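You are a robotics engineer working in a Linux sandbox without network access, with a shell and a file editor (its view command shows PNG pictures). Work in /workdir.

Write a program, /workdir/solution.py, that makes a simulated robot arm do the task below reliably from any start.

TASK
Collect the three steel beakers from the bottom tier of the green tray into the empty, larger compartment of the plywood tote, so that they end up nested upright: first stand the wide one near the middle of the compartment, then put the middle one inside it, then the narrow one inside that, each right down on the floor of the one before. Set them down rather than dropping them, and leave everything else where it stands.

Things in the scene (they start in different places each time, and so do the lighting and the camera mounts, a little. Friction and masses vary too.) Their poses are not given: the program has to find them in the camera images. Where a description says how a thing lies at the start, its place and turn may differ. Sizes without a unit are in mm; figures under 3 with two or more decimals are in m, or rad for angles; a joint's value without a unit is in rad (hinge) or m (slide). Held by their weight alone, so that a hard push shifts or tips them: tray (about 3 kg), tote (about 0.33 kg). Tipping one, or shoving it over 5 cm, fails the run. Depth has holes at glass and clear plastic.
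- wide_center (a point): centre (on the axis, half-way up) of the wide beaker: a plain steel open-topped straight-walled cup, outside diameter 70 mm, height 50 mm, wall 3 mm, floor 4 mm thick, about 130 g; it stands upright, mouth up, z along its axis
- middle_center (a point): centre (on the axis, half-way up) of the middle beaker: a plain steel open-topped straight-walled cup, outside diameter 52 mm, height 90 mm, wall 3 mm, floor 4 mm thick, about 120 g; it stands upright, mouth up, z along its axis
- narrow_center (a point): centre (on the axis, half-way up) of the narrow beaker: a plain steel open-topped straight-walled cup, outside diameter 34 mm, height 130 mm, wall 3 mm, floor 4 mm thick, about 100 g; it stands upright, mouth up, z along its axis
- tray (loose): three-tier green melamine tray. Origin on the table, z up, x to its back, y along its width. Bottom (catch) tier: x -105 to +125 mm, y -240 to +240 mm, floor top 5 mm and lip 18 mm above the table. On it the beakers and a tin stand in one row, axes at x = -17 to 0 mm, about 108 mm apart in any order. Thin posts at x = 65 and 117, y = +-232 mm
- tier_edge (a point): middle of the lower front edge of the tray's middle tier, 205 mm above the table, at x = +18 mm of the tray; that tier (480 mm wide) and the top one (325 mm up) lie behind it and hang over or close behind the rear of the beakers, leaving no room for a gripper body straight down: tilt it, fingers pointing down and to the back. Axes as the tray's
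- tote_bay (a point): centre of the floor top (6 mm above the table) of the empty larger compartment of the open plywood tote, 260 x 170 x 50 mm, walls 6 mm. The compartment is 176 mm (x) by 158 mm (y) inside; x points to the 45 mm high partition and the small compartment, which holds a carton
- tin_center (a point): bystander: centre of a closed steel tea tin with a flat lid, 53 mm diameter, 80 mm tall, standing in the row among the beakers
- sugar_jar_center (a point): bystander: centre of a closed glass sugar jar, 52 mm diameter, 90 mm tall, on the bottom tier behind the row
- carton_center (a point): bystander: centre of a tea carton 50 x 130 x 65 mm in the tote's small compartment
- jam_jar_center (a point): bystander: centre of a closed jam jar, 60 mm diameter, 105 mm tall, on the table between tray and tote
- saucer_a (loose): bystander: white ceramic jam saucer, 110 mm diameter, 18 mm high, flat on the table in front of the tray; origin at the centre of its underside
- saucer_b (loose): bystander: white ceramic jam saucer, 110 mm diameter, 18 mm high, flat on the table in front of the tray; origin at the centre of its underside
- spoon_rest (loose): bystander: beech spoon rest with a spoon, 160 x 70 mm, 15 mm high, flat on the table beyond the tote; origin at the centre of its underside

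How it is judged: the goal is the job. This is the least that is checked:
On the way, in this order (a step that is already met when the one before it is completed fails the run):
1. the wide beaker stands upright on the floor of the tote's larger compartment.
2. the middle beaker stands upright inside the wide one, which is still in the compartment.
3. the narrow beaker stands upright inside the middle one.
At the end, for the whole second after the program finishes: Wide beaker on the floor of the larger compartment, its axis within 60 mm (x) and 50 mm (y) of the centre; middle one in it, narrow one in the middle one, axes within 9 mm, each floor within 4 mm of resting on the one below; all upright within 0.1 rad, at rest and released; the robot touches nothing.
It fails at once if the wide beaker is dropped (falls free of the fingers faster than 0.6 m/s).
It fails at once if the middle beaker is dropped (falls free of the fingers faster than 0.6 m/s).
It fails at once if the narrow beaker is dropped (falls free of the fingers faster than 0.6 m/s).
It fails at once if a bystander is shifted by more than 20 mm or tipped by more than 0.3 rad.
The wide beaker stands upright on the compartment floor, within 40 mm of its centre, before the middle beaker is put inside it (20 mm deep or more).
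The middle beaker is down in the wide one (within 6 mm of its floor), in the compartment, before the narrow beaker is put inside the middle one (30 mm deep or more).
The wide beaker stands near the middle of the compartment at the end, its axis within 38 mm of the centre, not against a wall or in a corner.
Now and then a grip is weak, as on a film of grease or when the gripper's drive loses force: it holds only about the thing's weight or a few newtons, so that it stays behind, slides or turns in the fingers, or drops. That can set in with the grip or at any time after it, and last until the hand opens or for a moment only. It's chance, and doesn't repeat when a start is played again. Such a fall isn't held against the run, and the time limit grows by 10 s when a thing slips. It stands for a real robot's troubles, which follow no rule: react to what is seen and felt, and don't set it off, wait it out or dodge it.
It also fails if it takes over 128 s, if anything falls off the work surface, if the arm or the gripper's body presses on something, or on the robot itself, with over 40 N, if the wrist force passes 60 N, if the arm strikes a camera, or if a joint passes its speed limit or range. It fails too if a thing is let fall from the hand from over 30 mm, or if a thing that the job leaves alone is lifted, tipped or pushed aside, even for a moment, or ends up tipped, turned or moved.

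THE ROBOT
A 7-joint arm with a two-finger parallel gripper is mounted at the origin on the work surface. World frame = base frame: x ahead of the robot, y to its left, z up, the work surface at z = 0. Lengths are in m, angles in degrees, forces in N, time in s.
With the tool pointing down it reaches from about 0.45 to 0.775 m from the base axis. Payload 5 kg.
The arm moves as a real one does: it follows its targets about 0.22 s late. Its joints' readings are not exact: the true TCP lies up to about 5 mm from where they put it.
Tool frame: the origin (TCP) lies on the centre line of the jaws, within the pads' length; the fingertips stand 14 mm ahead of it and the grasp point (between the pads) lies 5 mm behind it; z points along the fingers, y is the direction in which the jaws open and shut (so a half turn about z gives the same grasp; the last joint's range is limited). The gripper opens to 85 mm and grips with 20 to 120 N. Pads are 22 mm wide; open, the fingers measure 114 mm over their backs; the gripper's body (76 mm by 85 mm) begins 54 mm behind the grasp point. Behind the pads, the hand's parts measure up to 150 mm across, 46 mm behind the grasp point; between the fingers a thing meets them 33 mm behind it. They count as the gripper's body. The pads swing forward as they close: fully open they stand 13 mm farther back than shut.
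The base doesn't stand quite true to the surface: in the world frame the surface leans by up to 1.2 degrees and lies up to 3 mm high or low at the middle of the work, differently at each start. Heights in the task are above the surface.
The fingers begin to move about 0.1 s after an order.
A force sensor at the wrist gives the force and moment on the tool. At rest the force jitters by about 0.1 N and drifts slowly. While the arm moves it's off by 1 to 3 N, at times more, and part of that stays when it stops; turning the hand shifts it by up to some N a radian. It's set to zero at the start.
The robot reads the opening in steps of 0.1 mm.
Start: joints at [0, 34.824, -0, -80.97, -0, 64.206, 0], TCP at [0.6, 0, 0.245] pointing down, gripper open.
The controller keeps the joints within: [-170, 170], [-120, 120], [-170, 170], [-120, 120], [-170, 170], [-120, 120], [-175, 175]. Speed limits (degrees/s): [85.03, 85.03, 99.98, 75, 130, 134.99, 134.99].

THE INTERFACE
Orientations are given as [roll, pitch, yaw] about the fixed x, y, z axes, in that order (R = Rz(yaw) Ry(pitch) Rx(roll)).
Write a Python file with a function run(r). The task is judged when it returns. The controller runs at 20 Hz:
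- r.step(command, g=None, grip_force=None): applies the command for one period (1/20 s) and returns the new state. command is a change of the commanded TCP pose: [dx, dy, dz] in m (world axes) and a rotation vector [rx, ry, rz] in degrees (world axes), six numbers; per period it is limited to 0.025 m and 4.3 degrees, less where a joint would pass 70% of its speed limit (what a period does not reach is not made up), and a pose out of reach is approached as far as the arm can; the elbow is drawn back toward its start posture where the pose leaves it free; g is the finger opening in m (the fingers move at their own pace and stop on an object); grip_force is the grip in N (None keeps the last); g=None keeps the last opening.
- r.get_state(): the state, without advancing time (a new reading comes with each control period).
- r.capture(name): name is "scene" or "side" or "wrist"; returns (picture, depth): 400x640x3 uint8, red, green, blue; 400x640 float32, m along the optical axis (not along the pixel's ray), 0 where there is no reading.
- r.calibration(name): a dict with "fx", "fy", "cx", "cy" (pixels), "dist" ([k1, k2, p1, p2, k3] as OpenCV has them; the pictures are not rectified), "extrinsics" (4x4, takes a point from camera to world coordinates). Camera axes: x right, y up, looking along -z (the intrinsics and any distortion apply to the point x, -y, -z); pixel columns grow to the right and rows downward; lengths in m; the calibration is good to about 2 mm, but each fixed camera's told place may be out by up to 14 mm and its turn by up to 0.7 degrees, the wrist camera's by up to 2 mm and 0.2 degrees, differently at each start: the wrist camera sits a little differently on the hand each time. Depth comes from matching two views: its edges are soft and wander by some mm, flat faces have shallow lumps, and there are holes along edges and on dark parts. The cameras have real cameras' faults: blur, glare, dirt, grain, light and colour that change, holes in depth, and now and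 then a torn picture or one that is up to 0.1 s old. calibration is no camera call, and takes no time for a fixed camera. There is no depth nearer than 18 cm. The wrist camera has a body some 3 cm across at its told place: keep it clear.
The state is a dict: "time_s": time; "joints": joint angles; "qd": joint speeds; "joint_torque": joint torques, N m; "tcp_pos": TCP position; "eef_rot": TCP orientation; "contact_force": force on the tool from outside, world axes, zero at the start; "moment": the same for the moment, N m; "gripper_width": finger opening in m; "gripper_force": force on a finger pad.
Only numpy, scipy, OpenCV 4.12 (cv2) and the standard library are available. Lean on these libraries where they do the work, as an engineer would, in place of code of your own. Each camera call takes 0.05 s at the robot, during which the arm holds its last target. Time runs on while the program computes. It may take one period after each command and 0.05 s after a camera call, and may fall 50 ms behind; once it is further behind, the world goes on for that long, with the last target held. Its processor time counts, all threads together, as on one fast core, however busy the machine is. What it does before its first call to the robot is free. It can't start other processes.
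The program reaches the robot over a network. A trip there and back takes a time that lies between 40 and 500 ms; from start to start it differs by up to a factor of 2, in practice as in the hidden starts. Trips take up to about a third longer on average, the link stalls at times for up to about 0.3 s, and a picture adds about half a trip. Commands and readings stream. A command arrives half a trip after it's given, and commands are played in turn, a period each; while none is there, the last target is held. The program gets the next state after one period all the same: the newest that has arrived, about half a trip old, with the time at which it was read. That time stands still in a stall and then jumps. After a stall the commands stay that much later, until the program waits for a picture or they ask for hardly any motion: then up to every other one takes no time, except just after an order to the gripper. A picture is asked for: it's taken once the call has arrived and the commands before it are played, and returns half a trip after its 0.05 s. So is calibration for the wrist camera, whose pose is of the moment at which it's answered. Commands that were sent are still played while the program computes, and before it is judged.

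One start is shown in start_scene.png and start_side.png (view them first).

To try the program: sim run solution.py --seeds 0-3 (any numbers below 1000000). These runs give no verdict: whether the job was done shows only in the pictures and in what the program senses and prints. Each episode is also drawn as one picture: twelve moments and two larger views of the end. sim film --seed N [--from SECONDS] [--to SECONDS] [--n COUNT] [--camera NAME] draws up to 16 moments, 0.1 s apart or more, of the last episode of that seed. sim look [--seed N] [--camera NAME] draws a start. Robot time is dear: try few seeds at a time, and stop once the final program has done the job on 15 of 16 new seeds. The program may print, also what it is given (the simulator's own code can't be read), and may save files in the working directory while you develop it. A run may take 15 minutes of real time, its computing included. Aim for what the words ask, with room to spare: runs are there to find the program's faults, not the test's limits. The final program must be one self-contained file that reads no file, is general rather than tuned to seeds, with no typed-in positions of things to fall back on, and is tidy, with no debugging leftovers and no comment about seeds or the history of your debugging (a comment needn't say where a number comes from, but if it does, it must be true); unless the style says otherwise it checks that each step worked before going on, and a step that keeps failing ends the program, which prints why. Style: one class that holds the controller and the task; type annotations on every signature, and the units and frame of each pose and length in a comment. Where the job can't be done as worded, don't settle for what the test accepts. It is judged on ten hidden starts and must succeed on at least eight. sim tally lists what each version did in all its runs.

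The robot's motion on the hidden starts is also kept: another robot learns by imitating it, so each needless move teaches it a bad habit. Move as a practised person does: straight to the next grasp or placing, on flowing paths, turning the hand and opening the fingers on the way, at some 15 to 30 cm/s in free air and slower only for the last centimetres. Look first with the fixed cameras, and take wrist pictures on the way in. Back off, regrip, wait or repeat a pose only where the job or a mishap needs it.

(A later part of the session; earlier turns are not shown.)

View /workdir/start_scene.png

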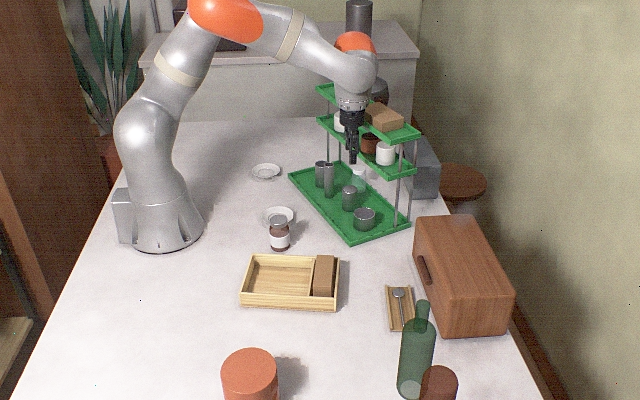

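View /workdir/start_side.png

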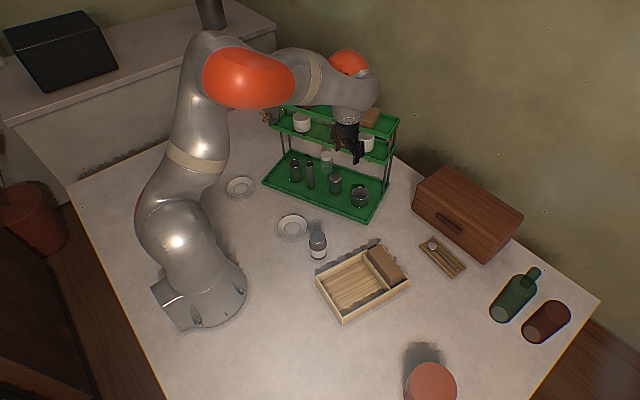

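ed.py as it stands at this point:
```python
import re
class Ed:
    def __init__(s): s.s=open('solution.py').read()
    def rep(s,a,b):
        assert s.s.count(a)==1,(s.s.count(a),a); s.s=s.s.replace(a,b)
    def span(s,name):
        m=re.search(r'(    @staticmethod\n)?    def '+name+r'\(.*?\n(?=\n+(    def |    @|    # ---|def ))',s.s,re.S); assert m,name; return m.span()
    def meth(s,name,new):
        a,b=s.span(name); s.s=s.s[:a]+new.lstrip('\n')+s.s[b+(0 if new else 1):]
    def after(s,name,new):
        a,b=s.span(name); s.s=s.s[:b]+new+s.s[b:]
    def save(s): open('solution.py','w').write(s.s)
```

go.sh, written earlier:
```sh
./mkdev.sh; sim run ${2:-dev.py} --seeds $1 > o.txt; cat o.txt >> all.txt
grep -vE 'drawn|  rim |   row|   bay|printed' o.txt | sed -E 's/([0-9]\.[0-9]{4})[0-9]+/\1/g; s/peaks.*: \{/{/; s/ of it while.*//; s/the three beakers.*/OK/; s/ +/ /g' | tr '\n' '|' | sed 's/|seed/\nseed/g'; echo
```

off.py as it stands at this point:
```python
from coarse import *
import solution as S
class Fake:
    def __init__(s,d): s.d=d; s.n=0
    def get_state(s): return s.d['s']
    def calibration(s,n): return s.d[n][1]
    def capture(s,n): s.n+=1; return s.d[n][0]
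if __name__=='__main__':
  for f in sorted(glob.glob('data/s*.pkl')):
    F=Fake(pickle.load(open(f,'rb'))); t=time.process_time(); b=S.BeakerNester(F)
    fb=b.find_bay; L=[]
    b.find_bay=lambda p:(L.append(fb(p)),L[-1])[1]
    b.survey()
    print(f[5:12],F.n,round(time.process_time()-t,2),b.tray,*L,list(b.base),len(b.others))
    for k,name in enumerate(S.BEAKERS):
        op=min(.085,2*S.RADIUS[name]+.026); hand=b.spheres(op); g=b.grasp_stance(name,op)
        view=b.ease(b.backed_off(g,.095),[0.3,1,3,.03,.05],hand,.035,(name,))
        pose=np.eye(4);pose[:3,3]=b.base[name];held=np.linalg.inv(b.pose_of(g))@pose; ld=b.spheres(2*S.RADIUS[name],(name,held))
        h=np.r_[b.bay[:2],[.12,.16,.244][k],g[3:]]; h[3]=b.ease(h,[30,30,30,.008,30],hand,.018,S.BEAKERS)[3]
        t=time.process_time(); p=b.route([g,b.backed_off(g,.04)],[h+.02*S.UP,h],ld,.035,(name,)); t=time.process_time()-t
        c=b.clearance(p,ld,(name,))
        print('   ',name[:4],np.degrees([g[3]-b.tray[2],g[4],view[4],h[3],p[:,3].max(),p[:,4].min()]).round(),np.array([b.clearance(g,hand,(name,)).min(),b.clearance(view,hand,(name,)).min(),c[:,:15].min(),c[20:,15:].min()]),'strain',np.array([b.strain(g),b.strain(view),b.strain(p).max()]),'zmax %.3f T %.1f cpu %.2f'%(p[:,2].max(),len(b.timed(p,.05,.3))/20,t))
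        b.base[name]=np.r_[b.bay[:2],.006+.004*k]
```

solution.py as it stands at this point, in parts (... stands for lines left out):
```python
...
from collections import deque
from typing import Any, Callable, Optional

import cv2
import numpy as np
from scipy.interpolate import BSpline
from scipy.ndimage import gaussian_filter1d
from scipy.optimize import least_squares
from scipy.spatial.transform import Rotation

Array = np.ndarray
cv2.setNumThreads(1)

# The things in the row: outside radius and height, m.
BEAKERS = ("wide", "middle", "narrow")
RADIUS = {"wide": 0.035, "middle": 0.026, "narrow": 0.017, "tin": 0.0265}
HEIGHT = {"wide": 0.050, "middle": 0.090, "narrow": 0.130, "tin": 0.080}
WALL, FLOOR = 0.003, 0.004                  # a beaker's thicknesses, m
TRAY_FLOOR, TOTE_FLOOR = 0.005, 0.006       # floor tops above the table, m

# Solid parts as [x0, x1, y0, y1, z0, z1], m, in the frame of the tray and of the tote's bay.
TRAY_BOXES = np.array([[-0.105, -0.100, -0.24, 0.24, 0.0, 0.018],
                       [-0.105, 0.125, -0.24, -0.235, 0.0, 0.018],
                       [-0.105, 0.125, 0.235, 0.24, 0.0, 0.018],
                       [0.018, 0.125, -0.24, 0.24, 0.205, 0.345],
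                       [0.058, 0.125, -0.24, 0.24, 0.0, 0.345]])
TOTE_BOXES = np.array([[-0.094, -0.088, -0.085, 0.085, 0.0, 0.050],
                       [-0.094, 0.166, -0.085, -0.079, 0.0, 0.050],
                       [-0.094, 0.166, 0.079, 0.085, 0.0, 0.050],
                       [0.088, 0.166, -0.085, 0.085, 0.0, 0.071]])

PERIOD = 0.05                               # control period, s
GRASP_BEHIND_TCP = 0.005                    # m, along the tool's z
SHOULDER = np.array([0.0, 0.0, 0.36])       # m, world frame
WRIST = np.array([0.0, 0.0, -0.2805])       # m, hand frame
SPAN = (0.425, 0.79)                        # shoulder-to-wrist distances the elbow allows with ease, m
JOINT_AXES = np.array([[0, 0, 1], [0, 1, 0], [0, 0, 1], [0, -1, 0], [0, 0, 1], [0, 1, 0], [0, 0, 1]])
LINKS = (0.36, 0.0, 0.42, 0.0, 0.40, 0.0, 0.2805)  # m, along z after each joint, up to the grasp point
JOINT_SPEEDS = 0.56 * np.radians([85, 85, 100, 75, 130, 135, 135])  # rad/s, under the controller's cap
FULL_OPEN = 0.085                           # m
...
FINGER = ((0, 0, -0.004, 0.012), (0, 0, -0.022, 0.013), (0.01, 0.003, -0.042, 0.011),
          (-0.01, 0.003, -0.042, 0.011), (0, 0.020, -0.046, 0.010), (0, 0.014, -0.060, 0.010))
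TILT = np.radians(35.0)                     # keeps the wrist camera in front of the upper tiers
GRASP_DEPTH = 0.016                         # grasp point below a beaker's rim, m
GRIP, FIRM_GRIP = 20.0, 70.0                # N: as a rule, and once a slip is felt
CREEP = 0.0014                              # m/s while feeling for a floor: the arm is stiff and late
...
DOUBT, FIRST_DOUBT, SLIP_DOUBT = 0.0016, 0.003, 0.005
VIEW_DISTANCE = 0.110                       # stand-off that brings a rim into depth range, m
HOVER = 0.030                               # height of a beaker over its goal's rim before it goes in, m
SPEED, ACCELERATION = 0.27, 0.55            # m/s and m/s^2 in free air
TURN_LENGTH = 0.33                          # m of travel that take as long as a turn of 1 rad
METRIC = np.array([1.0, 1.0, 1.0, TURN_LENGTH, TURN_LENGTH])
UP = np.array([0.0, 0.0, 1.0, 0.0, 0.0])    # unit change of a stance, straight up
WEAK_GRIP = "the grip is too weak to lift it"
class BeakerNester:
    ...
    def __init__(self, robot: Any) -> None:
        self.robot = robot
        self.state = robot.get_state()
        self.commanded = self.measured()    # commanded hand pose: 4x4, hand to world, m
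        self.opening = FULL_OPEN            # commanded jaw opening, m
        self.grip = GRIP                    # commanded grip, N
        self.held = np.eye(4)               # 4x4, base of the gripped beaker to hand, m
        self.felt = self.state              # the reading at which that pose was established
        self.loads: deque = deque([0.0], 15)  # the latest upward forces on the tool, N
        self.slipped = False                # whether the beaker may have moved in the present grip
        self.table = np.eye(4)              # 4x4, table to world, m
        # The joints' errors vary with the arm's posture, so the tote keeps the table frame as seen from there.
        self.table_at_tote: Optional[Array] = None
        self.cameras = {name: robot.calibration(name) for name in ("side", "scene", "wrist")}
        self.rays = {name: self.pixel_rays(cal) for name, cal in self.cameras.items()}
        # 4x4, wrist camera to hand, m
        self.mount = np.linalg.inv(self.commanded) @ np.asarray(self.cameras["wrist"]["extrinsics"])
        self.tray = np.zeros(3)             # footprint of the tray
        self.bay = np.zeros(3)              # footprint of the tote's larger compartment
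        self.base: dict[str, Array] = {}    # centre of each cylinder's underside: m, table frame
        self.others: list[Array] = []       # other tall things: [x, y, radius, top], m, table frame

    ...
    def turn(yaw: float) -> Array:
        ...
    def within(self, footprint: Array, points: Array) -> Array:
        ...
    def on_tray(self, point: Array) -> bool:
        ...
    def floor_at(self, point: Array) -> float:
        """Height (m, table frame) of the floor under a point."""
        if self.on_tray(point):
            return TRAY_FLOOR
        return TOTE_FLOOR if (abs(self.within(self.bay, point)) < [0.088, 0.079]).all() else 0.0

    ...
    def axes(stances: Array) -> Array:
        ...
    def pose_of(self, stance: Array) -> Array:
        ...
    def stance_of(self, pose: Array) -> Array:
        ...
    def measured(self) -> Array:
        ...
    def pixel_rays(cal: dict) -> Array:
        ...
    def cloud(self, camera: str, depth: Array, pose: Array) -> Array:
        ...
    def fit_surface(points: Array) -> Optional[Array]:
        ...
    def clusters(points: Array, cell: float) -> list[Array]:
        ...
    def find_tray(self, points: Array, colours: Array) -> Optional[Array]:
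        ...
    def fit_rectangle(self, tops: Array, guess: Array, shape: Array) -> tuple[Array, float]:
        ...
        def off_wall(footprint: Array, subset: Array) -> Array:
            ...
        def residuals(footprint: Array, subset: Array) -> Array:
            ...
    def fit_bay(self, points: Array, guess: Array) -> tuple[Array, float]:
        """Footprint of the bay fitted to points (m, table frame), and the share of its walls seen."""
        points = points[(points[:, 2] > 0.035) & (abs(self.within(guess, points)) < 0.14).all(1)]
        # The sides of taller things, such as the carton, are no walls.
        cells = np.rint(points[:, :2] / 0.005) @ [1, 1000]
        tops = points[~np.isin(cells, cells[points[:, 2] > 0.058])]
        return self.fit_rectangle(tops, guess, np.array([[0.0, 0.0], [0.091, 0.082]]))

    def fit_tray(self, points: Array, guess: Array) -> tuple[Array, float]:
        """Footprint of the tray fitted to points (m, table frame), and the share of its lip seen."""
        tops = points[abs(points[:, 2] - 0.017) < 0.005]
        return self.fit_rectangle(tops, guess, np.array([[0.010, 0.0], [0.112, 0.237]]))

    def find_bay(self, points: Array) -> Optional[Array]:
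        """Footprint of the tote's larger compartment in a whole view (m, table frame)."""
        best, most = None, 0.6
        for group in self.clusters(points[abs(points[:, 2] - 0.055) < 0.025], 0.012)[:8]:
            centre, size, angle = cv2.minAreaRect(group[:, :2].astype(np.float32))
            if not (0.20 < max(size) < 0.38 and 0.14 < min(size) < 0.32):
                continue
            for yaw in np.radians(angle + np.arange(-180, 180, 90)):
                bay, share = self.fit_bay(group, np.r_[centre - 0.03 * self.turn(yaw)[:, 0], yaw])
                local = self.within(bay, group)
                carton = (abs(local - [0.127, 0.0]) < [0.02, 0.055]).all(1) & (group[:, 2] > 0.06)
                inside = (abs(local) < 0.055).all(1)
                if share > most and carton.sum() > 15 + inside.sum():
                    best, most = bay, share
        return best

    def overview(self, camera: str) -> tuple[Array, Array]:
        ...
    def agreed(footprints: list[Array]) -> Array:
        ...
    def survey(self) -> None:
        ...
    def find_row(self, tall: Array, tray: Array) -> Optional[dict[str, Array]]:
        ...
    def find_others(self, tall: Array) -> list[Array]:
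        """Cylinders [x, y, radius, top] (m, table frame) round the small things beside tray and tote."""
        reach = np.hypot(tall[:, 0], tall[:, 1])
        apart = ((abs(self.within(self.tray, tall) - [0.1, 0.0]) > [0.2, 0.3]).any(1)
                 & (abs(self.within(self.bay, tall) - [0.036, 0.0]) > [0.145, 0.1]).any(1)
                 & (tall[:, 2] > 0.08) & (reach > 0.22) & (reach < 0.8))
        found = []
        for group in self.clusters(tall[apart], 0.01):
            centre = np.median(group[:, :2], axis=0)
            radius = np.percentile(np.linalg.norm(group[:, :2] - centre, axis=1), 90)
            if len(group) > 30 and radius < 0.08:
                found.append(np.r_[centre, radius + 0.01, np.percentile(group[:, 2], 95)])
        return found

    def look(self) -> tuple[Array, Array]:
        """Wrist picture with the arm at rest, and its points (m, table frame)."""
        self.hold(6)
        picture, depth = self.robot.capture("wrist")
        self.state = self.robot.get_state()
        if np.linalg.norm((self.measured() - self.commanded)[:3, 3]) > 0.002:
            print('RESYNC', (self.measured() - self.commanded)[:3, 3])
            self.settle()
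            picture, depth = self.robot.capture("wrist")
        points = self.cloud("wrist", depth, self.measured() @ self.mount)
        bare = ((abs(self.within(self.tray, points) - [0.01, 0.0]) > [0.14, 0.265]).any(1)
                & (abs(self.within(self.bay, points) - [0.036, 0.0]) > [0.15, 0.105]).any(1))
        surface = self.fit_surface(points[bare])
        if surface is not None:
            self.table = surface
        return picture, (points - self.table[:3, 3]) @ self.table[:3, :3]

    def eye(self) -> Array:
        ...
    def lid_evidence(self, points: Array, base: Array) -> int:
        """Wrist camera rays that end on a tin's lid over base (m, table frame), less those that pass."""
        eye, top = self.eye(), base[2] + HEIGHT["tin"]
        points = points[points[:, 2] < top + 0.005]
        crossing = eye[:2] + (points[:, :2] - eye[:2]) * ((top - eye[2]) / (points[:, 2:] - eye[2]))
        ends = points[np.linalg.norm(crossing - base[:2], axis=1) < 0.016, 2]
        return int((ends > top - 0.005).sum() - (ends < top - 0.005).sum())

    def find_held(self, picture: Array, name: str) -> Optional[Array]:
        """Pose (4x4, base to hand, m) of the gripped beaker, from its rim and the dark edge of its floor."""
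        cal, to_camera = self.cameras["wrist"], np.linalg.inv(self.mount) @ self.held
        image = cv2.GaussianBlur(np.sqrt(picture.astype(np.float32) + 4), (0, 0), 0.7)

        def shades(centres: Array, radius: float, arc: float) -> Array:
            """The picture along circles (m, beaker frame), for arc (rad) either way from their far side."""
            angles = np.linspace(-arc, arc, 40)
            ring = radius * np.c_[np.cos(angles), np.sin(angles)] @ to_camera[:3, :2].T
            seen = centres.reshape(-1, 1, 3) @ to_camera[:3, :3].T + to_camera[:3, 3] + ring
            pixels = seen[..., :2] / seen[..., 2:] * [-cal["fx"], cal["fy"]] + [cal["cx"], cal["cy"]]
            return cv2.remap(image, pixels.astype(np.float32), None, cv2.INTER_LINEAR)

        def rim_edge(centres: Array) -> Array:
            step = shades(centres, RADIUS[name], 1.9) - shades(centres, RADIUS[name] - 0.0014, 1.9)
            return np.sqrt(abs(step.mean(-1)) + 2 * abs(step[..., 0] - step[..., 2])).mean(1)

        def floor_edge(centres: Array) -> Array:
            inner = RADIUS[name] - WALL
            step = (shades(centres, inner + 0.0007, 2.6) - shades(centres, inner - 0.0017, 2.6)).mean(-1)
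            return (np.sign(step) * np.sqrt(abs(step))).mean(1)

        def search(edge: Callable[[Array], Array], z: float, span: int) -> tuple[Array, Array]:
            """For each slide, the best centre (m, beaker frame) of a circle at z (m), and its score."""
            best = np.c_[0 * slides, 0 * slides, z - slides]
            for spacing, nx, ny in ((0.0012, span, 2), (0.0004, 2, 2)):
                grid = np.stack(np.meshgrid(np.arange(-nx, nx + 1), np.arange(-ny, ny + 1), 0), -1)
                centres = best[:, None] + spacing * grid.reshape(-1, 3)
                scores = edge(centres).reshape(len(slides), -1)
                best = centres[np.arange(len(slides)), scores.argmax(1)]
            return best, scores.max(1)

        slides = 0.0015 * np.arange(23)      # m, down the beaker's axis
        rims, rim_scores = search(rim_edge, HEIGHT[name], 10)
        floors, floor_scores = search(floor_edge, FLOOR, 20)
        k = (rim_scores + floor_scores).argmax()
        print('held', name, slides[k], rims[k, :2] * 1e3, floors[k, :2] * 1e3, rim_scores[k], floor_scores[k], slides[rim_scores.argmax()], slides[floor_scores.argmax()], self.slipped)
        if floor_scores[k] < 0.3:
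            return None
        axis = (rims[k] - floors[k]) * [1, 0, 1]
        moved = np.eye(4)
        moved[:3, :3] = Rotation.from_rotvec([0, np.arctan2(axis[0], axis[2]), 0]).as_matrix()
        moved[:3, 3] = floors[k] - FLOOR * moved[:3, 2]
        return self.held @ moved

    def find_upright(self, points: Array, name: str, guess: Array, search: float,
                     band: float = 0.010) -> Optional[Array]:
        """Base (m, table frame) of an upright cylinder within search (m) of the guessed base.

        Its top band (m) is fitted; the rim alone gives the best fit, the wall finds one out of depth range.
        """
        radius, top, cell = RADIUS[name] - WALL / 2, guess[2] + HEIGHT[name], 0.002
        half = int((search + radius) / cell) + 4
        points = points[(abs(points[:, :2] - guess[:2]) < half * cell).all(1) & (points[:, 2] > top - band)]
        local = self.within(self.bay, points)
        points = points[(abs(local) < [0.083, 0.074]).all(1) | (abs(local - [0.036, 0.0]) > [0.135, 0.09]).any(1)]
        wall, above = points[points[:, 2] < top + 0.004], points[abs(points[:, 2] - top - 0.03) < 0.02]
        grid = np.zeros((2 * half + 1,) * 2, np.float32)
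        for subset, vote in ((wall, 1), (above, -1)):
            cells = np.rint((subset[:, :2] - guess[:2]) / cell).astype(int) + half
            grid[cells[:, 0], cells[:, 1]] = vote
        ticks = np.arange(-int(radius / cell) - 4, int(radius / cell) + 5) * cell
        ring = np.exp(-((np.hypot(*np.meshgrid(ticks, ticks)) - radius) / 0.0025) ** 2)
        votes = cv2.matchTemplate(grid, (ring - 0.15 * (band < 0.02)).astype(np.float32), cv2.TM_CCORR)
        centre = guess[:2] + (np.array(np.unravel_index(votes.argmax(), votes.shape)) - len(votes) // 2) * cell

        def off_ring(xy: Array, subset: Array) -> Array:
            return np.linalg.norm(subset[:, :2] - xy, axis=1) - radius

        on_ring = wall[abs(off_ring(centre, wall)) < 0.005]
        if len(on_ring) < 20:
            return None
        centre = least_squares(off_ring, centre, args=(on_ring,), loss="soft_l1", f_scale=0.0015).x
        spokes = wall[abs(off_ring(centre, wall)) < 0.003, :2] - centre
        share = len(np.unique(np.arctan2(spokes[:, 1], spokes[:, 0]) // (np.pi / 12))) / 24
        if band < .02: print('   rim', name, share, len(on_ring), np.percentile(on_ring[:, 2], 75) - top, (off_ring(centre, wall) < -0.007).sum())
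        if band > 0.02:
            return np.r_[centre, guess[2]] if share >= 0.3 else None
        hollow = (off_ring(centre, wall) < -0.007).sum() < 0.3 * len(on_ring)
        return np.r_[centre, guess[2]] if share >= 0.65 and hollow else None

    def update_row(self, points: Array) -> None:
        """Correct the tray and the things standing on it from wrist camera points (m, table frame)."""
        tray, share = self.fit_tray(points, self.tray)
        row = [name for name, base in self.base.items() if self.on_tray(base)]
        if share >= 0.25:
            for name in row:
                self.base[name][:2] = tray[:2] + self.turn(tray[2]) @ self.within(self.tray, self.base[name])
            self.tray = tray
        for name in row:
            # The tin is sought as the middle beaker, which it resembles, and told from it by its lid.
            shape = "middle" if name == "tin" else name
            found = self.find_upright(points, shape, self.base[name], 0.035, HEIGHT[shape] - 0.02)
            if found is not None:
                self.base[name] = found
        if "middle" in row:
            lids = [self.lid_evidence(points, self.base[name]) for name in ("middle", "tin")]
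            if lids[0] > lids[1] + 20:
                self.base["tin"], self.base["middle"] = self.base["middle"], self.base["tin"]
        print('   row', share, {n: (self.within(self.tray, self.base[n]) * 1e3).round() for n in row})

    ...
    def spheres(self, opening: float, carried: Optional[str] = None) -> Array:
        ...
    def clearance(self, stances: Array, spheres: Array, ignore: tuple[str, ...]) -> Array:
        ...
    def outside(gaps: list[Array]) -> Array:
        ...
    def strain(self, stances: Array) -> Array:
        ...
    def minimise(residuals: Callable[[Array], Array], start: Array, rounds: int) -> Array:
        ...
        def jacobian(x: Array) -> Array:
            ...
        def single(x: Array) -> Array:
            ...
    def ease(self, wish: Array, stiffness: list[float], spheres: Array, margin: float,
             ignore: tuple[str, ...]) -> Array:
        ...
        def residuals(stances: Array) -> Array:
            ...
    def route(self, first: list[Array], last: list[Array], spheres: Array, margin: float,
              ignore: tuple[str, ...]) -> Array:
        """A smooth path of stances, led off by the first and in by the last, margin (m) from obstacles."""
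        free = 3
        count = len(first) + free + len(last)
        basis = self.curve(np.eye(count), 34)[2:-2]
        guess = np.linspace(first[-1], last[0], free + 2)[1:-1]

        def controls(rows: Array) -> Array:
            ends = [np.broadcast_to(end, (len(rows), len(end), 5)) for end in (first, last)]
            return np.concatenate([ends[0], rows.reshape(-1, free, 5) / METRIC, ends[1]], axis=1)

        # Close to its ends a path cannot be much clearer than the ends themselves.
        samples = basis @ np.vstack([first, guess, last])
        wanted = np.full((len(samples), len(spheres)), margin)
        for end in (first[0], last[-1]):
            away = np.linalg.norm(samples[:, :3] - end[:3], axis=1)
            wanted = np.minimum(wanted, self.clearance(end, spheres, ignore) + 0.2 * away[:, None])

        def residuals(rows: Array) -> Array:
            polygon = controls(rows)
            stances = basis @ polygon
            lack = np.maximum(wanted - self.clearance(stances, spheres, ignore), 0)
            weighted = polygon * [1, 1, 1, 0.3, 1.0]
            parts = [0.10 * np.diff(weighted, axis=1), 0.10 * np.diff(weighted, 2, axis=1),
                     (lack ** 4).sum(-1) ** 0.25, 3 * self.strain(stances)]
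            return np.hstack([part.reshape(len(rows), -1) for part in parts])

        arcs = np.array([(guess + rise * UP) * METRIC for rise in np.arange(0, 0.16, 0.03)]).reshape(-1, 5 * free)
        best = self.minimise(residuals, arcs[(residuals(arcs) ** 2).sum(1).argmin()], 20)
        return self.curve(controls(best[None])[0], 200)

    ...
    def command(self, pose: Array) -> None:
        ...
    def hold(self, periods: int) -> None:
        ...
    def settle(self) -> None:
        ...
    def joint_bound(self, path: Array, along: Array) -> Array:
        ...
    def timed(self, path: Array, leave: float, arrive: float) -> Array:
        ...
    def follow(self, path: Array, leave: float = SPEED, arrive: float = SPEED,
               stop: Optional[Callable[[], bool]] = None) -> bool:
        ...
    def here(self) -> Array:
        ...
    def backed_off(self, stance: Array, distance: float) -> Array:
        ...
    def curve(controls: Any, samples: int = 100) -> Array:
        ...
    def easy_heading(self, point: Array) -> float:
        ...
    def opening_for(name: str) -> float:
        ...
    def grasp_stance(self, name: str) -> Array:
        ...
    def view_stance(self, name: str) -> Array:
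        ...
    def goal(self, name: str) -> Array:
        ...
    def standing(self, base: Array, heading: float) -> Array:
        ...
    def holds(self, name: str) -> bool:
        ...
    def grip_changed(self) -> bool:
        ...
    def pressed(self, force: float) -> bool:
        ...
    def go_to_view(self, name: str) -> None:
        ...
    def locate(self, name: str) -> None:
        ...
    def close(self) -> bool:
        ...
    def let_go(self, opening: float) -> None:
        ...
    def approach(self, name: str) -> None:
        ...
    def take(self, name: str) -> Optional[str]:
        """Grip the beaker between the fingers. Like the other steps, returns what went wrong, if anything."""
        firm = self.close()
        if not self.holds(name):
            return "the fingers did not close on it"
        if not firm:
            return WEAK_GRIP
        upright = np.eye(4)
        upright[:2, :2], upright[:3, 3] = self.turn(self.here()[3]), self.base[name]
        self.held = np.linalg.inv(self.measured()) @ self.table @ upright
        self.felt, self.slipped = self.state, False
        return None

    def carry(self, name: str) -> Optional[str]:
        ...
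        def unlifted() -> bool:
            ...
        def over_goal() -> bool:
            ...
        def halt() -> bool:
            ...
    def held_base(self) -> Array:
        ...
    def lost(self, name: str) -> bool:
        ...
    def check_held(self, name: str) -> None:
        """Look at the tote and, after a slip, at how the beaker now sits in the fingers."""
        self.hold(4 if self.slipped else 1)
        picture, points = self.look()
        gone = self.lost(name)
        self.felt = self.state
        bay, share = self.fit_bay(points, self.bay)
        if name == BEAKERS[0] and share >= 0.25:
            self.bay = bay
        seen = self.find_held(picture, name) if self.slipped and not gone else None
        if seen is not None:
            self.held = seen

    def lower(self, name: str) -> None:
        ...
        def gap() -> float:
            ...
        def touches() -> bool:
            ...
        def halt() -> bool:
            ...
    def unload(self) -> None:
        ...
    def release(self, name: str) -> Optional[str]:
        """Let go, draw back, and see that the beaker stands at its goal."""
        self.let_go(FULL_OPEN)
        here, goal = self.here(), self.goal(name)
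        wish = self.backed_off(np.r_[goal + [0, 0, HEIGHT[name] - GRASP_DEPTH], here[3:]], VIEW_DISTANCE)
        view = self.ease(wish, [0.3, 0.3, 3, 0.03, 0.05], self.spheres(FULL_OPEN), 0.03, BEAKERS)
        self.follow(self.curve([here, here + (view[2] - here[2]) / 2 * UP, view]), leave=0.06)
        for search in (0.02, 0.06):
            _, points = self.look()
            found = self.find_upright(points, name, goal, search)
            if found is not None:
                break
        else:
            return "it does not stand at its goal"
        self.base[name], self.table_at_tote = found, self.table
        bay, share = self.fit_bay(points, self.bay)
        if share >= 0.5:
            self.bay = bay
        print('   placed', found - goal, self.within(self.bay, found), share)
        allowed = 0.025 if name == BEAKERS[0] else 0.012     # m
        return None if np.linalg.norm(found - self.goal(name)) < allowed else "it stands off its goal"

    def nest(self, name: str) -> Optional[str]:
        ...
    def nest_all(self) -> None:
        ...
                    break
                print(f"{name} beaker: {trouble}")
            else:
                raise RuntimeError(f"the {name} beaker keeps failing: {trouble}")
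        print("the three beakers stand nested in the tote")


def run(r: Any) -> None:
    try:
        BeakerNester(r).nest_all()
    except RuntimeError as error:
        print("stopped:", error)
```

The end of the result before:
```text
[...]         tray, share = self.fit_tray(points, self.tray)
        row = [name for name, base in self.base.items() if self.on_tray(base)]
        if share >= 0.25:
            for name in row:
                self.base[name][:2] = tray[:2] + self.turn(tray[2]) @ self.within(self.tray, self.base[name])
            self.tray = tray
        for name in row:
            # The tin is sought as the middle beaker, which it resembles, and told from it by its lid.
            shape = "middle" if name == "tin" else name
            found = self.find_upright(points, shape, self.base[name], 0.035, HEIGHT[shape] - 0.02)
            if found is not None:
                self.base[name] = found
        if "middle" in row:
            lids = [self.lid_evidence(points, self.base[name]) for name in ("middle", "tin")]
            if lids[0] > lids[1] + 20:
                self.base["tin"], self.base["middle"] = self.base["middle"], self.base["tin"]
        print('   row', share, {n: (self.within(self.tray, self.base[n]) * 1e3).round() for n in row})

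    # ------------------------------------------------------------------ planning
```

```bash
cd /workdir; python3 - <<'E'
from ed import *
import re
e=Ed()
e.s=re.sub(r"(?m)^ +(if band < \.02: )?print\((name, )?'.*\n","",e.s)
e.rep("from scipy.spatial.transform","from scipy.spatial import cKDTree\nfrom scipy.spatial.transform")
e.rep('''        best, most = None, 0.6
        for group in self.clusters(points[abs(points[:, 2] - 0.055) < 0.025], 0.012)[:8]:
''','''        low, taller = points[abs(points[:, 2] - 0.055) < 0.025], points[abs(points[:, 2] - 0.125) < 0.035]
        low = low[cKDTree(taller[:, :2]).query(low[:, :2], distance_upper_bound=0.03)[0] > 0.015]
        best, most = None, 0.6
        for group in self.clusters(low, 0.012)[:8]:
''')
e.rep('''        self.held = np.eye(4)               # 4x4, base of the gripped beaker to hand, m
''','''        self.gripped = np.eye(4)            # 4x4, base of the beaker to hand when the jaws shut, m
        self.held = np.eye(4)               # the same after any slip
''')
e.rep("self.held = np.linalg.inv(self.measured())","self.gripped = self.held = np.linalg.inv(self.measured())")
e.rep("def find_held(self, picture: Array, name: str) -> Optional[Array]:","def find_held(self, picture: Array, name: str) -> Array:")
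e.rep("np.linalg.inv(self.mount) @ self.held","np.linalg.inv(self.mount) @ self.gripped")
e.rep('''        if floor_scores[k] < 0.3:
            return None
        axis = (rims[k] - floors[k]) * [1, 0, 1]
        moved = np.eye(4)
        moved[:3, :3] = Rotation.from_rotvec([0, np.arctan2(axis[0], axis[2]), 0]).as_matrix()
        moved[:3, 3] = floors[k] - FLOOR * moved[:3, 2]
        return self.held @ moved
''','''        moved = np.eye(4)
        if floor_scores[k] < 0.5:
            moved[2, 3] = -slides[-1]       # no clear sight: allow for the longest slide
        else:
            axis = rims[k] - floors[k]
            moved[:3, :3] = Rotation.from_rotvec([0, np.arctan2(axis[0], axis[2]), 0]).as_matrix()
            moved[:3, 3] = floors[k] - FLOOR * moved[:3, 2]
        return self.gripped @ moved
''')
e.rep("np.arange(23)      #","np.arange(22)     #")
e.rep('''        seen = self.find_held(picture, name) if self.slipped and not gone else None
        if seen is not None:
            self.held = seen
''','''        if self.slipped and not gone:
            self.held = self.find_held(picture, name)
''')
e.rep('''band: float = 0.010) -> Optional[Array]:''','''by_wall: bool = False) -> Optional[Array]:''')
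e.rep("Its top band (m) is fitted; the rim alone gives the best fit, the wall finds one out of depth range.","The rim gives the best fit; by_wall also finds a cylinder whose rim is hidden or too near for depth.")
e.rep('''        half = int((search + radius) / cell) + 4
''','''        half, band = int((search + radius) / cell) + 4, HEIGHT[name] - 0.02 if by_wall else 0.01
''')
e.rep('''        points = points[(abs(local) < [0.083, 0.074]).all(1) | (abs(local - [0.036, 0.0]) > [0.135, 0.09]).any(1)]
''','''        points = points[(abs(local) < BAY_HALF - 0.005).all(1) | ~self.over(self.bay, TOTE_PLAN, points, 0.005)]
''')
e.rep("(ring - 0.15 * (band < 0.02))","(ring if by_wall else ring - 0.15)")
e.rep("if band > 0.02:","if by_wall:")
e.rep("0.035, HEIGHT[shape] - 0.02)","0.035, by_wall=True)")
e.rep('''
# Solid parts''','''
# Outlines as [[x, y] of the middle, [x, y] half sizes], m, in the frame of the tray and of the tote's bay.
TRAY_PLAN = np.array([[0.010, 0.0], [0.115, 0.240]])
TOTE_PLAN = np.array([[0.036, 0.0], [0.130, 0.085]])
BAY_HALF = np.array([0.088, 0.079])         # half sizes of the bay inside, m
# Solid parts''')
e.rep("[0.058, 0.125, -0.24, 0.24, 0.0, 0.345]])","[0.058, 0.125, -0.24, 0.24, 0.0, 0.345]])    # the last: posts and sugar jar")
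e.meth('on_tray','''
    def over(self, footprint: Array, plan: Array, points: Array, margin: float = 0.0) -> Array:
        """Which points (m, table frame) are over an outline at a footprint, widened by margin (m)."""
        return (abs(self.within(footprint, points) - plan[0]) < plan[1] + margin).all(-1)

    def on_tray(self, point: Array) -> bool:
        """Whether a point (m, table frame) is over the tray's bottom tier."""
        return bool(self.over(self.tray, TRAY_PLAN, point))
''')
e.rep("< [0.088, 0.079]).all()","< BAY_HALF).all()")
e.rep("np.array([[0.0, 0.0], [0.091, 0.082]])","np.array([[0.0, 0.0], BAY_HALF + 0.003])")
e.rep("np.array([[0.010, 0.0], [0.112, 0.237]])","TRAY_PLAN - [[0.0], [0.003]]")
e.rep('''        apart = ((abs(self.within(self.tray, tall) - [0.1, 0.0]) > [0.2, 0.3]).any(1)
                 & (abs(self.within(self.bay, tall) - [0.036, 0.0]) > [0.145, 0.1]).any(1)
''','''        apart = (~self.over(self.tray, TRAY_PLAN, tall, 0.01) & ~self.over(self.bay, TOTE_PLAN, tall, 0.015)
''')
e.rep('''        bare = ((abs(self.within(self.tray, points) - [0.01, 0.0]) > [0.14, 0.265]).any(1)
                & (abs(self.within(self.bay, points) - [0.036, 0.0]) > [0.15, 0.105]).any(1))
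''','''        bare = ~self.over(self.tray, TRAY_PLAN, points, 0.025) & ~self.over(self.bay, TOTE_PLAN, points, 0.02)
''')
e.rep('''        return self.curve(controls(best[None])[0], 200)
''','''        path = self.curve(controls(best[None])[0], 200)
        room = self.clearance(path, spheres, ignore)
        if (room < np.minimum(room[[0, -1]].min(0), 0) - 0.01).any():
            raise RuntimeError("there is no clear path for the hand")
        return path
''')
e.rep('''        allowed = 0.025 if name == BEAKERS[0] else 0.012     # m
        return None if np.linalg.norm(found - self.goal(name)) < allowed else "it stands off its goal"
''','''        miss = np.linalg.norm(found - self.goal(name))       # m
        print(f"{name} beaker: stands {1000 * miss:.1f} mm from its goal")
        return None if miss < (0.025 if name == BEAKERS[0] else 0.012) else "it stands off its goal"
''')
e.rep('''def run(r: Any) -> None:
''','''def run(r: Any) -> None:
    """Do the job with robot r, or print why it had to stop."""
''')
e.rep("        self.loads: deque = deque([0.0], 15)  #","        self.loads = deque([0.0], 15)       #")
e.save()
t=open('t2.py').read();open('t2.py','w').write(e.s+t[t.index('\n_B=Beaker'):])
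E
grep -n 'print(' solution.py; awk 'length>120' solution.py; wc -l solution.py; export OMP_NUM_THREADS=1; python3 plan_t.py | cut -c1-75 | tail -36; python3 -c "
from off import *
for f in sorted(glob.glob('data/s*.pkl')):
    F=Fake(pickle.load(open(f,'rb'))); b=S.BeakerNester(F); fr=b.find_bay;L=[]
    b.find_bay=lambda *a:(L.append(fr(*a)),L[-1])[1]
    b.survey(); print(f[6:12],None if any(x is None for x in L) else L[0]-L[1],[o.round(2).tolist() for o in b.others if o[1]>-.05])
"; bash go.sh 3 t2.py
```

```text
833:            print(f"{name} beaker: a slip is felt")
914:        print(f"{name} beaker: stands {1000 * miss:.1f} mm from its goal")
924:            print(f"{name} beaker: {trouble}, gripping anew")
942:                print(f"{name} beaker: {trouble}")
945:        print("the three beakers stand nested in the tote")
953:        print("stopped:", error)
953 solution.py
364269 j63 V c17/40 s0 x  2 h 0 t 0|A c15 s0|C c18/47 s1 x 22 h10 t 4|V c42
366761 j66 V c52/53 s0 x  0 h 0 t-0|A c14 s0|C c21/23 s0 x  6 h 0 t 2|V c83
372815 j66 V c52/52 s0 x  0 h 0 t-0|A c18 s0|C c23/42 s0 x  0 h 0 t 0|V c63
375992 j62 V c22/40 s0 x  2 h 0 t-0|A c11 s0|C c14/14 s1 x 53 h 0 t 9|V c44
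377213 j66 V c38/40 s0 x  0 h 0 t 0|A c14 s0|C c19/35 s0 x  2 h 0 t 1|V c78
377835 j64 V c17/40 s0 x  7 h 0 t-0|A c23 s1|C c27/40 s0 x 12 h 0 t 1|V c55
379183 j63 V c16/39 s0 x  2 h-0 t 0|A c15 s0|C c19/42 s0 x  9 h 0 t 6|V c58
379725 jnan V c34/40 s0 x  0 h 0 t 0|A c 4 s0|C c 4/ 8 s0 x 11 h 0 t 2|V c5
381888 j66 V c46/46 s0 x  0 h 0 t 0|A c 8 s0|C c13/47 s1 x 23 h12 t 5|V c50
382659 j62 V c34/40 s0 x  0 h 0 t 0|A c27 s0|C c25/44 s1 x 12 h-0 t 4|V c63
388473 j62 V c12/40 s0 x 11 h 0 t 0|A c15 s2|C c19/29 s0 x  6 h 1 t 1|V c43
389885 j62 V c12/40 s0 x  1 h 0 t 0|A c14 s0|C c20/42 s0 x 10 h 4 t 7|V c48
392040 j64 V c42/42 s0 x  0 h 0 t 0|A c16 s0|C c22/31 s1 x 16 h 0 t 2|V c81
393928 j63 V c21/40 s0 x  1 h-0 t 0|A c16 s0|C c21/27 s1 x 25 h16 t 5|V c42
394663 j62 V c11/40 s0 x  8 h 0 t 0|A c17 s0|C c22/25 s0 x  3 h 0 t 1|V c41
395326 j64 V c14/40 s0 x 12 h 0 t 0|A c22 s0|C c26/31 s1 x  6 h 0 t 2|V c40
[[ 0.302 -0.655  0.066  0.113]
 [ 0.309 -0.135  0.038  0.109]
 [ 0.769 -0.209  0.025  0.143]
 [ 0.297 -0.658  0.068  0.112]
 [ 0.306 -0.128  0.041  0.108]
 [ 0.759 -0.219  0.046  0.149]] [ 0.444 -0.238 -0.16 ] [ 0.623  0.11  -0.14
397072 j66 V c13/40 s0 x  6 h-0 t 0|A c14 s3|C c19/36 s1 x 25 h 2 t 6|V c58
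397955 j64 V c38/40 s0 x  1 h 0 t 0|A c27 s0|C c27/45 s0 x  7 h 0 t 3|V c84
398061 j65 V c46/46 s0 x -0 h 0 t 0|A c29 s0|C c27/32 s0 x  1 h-0 t 0|V c49
398573 j62 V c18/39 s0 x  0 h 0 t 0|A c17 s0|C c22/43 s0 x  5 h-0 t 1|V c57
399096 j62 V c39/44 s0 x  1 h 0 t 0|A c16 s0|C c21/49 s1 x 49 h13 t 4|V c62
399936 j62 V c56/56 s0 x  0 h 0 t 0|A c15 s0|C c20/45 s0 x  0 h-0 t 0|V c77
401614 j64 V c40/40 s0 x  0 h-0 t 0|A c14 s0|C c18/23 s0 x  5 h 0 t 1|V c52
404447 j64 V c48/48 s0 x  0 h 0 t 0|A c18 s0|C c21/36 s0 x  0 h 0 t 0|V c63
409062 j64 V c11/40 s0 x  2 h 0 t-0|A c15 s0|C c22/33 s0 x  1 h 0 t 0|V c40
411300 j64 V c11/40 s0 x  1 h-0 t 0|A c14 s0|C c18/46 s1 x 10 h 0 t 9|V c47
413867 j64 V c40/40 s0 x  0 h 0 t 0|A c14 s0|C c17/22 s1 x 42 h11 t 7|V c69
426434 j65 V c41/43 s0 x  2 h 0 t 0|A c14 s0|C c17/20 s0 x 24 h 0 t 5|V c68
364269 [-0.005  0.007  0.011] [[-0.63, 0.43, 0.08, 0.16]]
366761 [ 0.021  0.01  -0.009] []
372815 [-0.017  0.014  0.024] []
377213 [-0.01   0.006  0.012] []
379725 [ 0.008 -0.006 -0.019] []
381888 [-0.005  0.009  0.007] []
388473 [ 0.006 -0.013 -0.008] [[-0.64, 0.4, 0.08, 0.16]]
392040 [0.    0.008 0.009] []
394663 [0.019 0.005 0.005] [[-0.63, 0.42, 0.08, 0.16]]
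397955 [-0.004  0.007  0.005] [[-0.63, 0.42, 0.07, 0.16]]
398573 [-0.014  0.012  0.   ] [[-0.61, 0.45, 0.08, 0.16]]
399936 [ 0.008  0.003 -0.018] []
404447 [-0.006 -0.01  -0.005] []
409062 [ 0.005 -0.002 -0.008] []
413867 [-0.013 -0.004 -0.002] []
426434 [-0.027 -0.007  0.004] []
seed 3: ran (88.47 s, 1.41 s| {'wrist_N': 17.57, 'joint_speed': 0.57}| wide beaker: a slip is felt| wide beaker: stands 2.0 mm from its goal| wide beaker: INJECTED| wide beaker: stands 1.3 mm from its goal| middle beaker: a slip is felt| middle beaker: the grip is too weak to lift it, gripping anew| middle beaker: stands 1.6 mm from its goal| middle beaker: INJECTED| middle beaker: stands 0.3 mm from its goal| narrow beaker: stands 1.9 mm from its goal| narrow beaker: INJECTED| stopped: the narrow beaker is not to be seen standing upright| key 379725|1 run|
```

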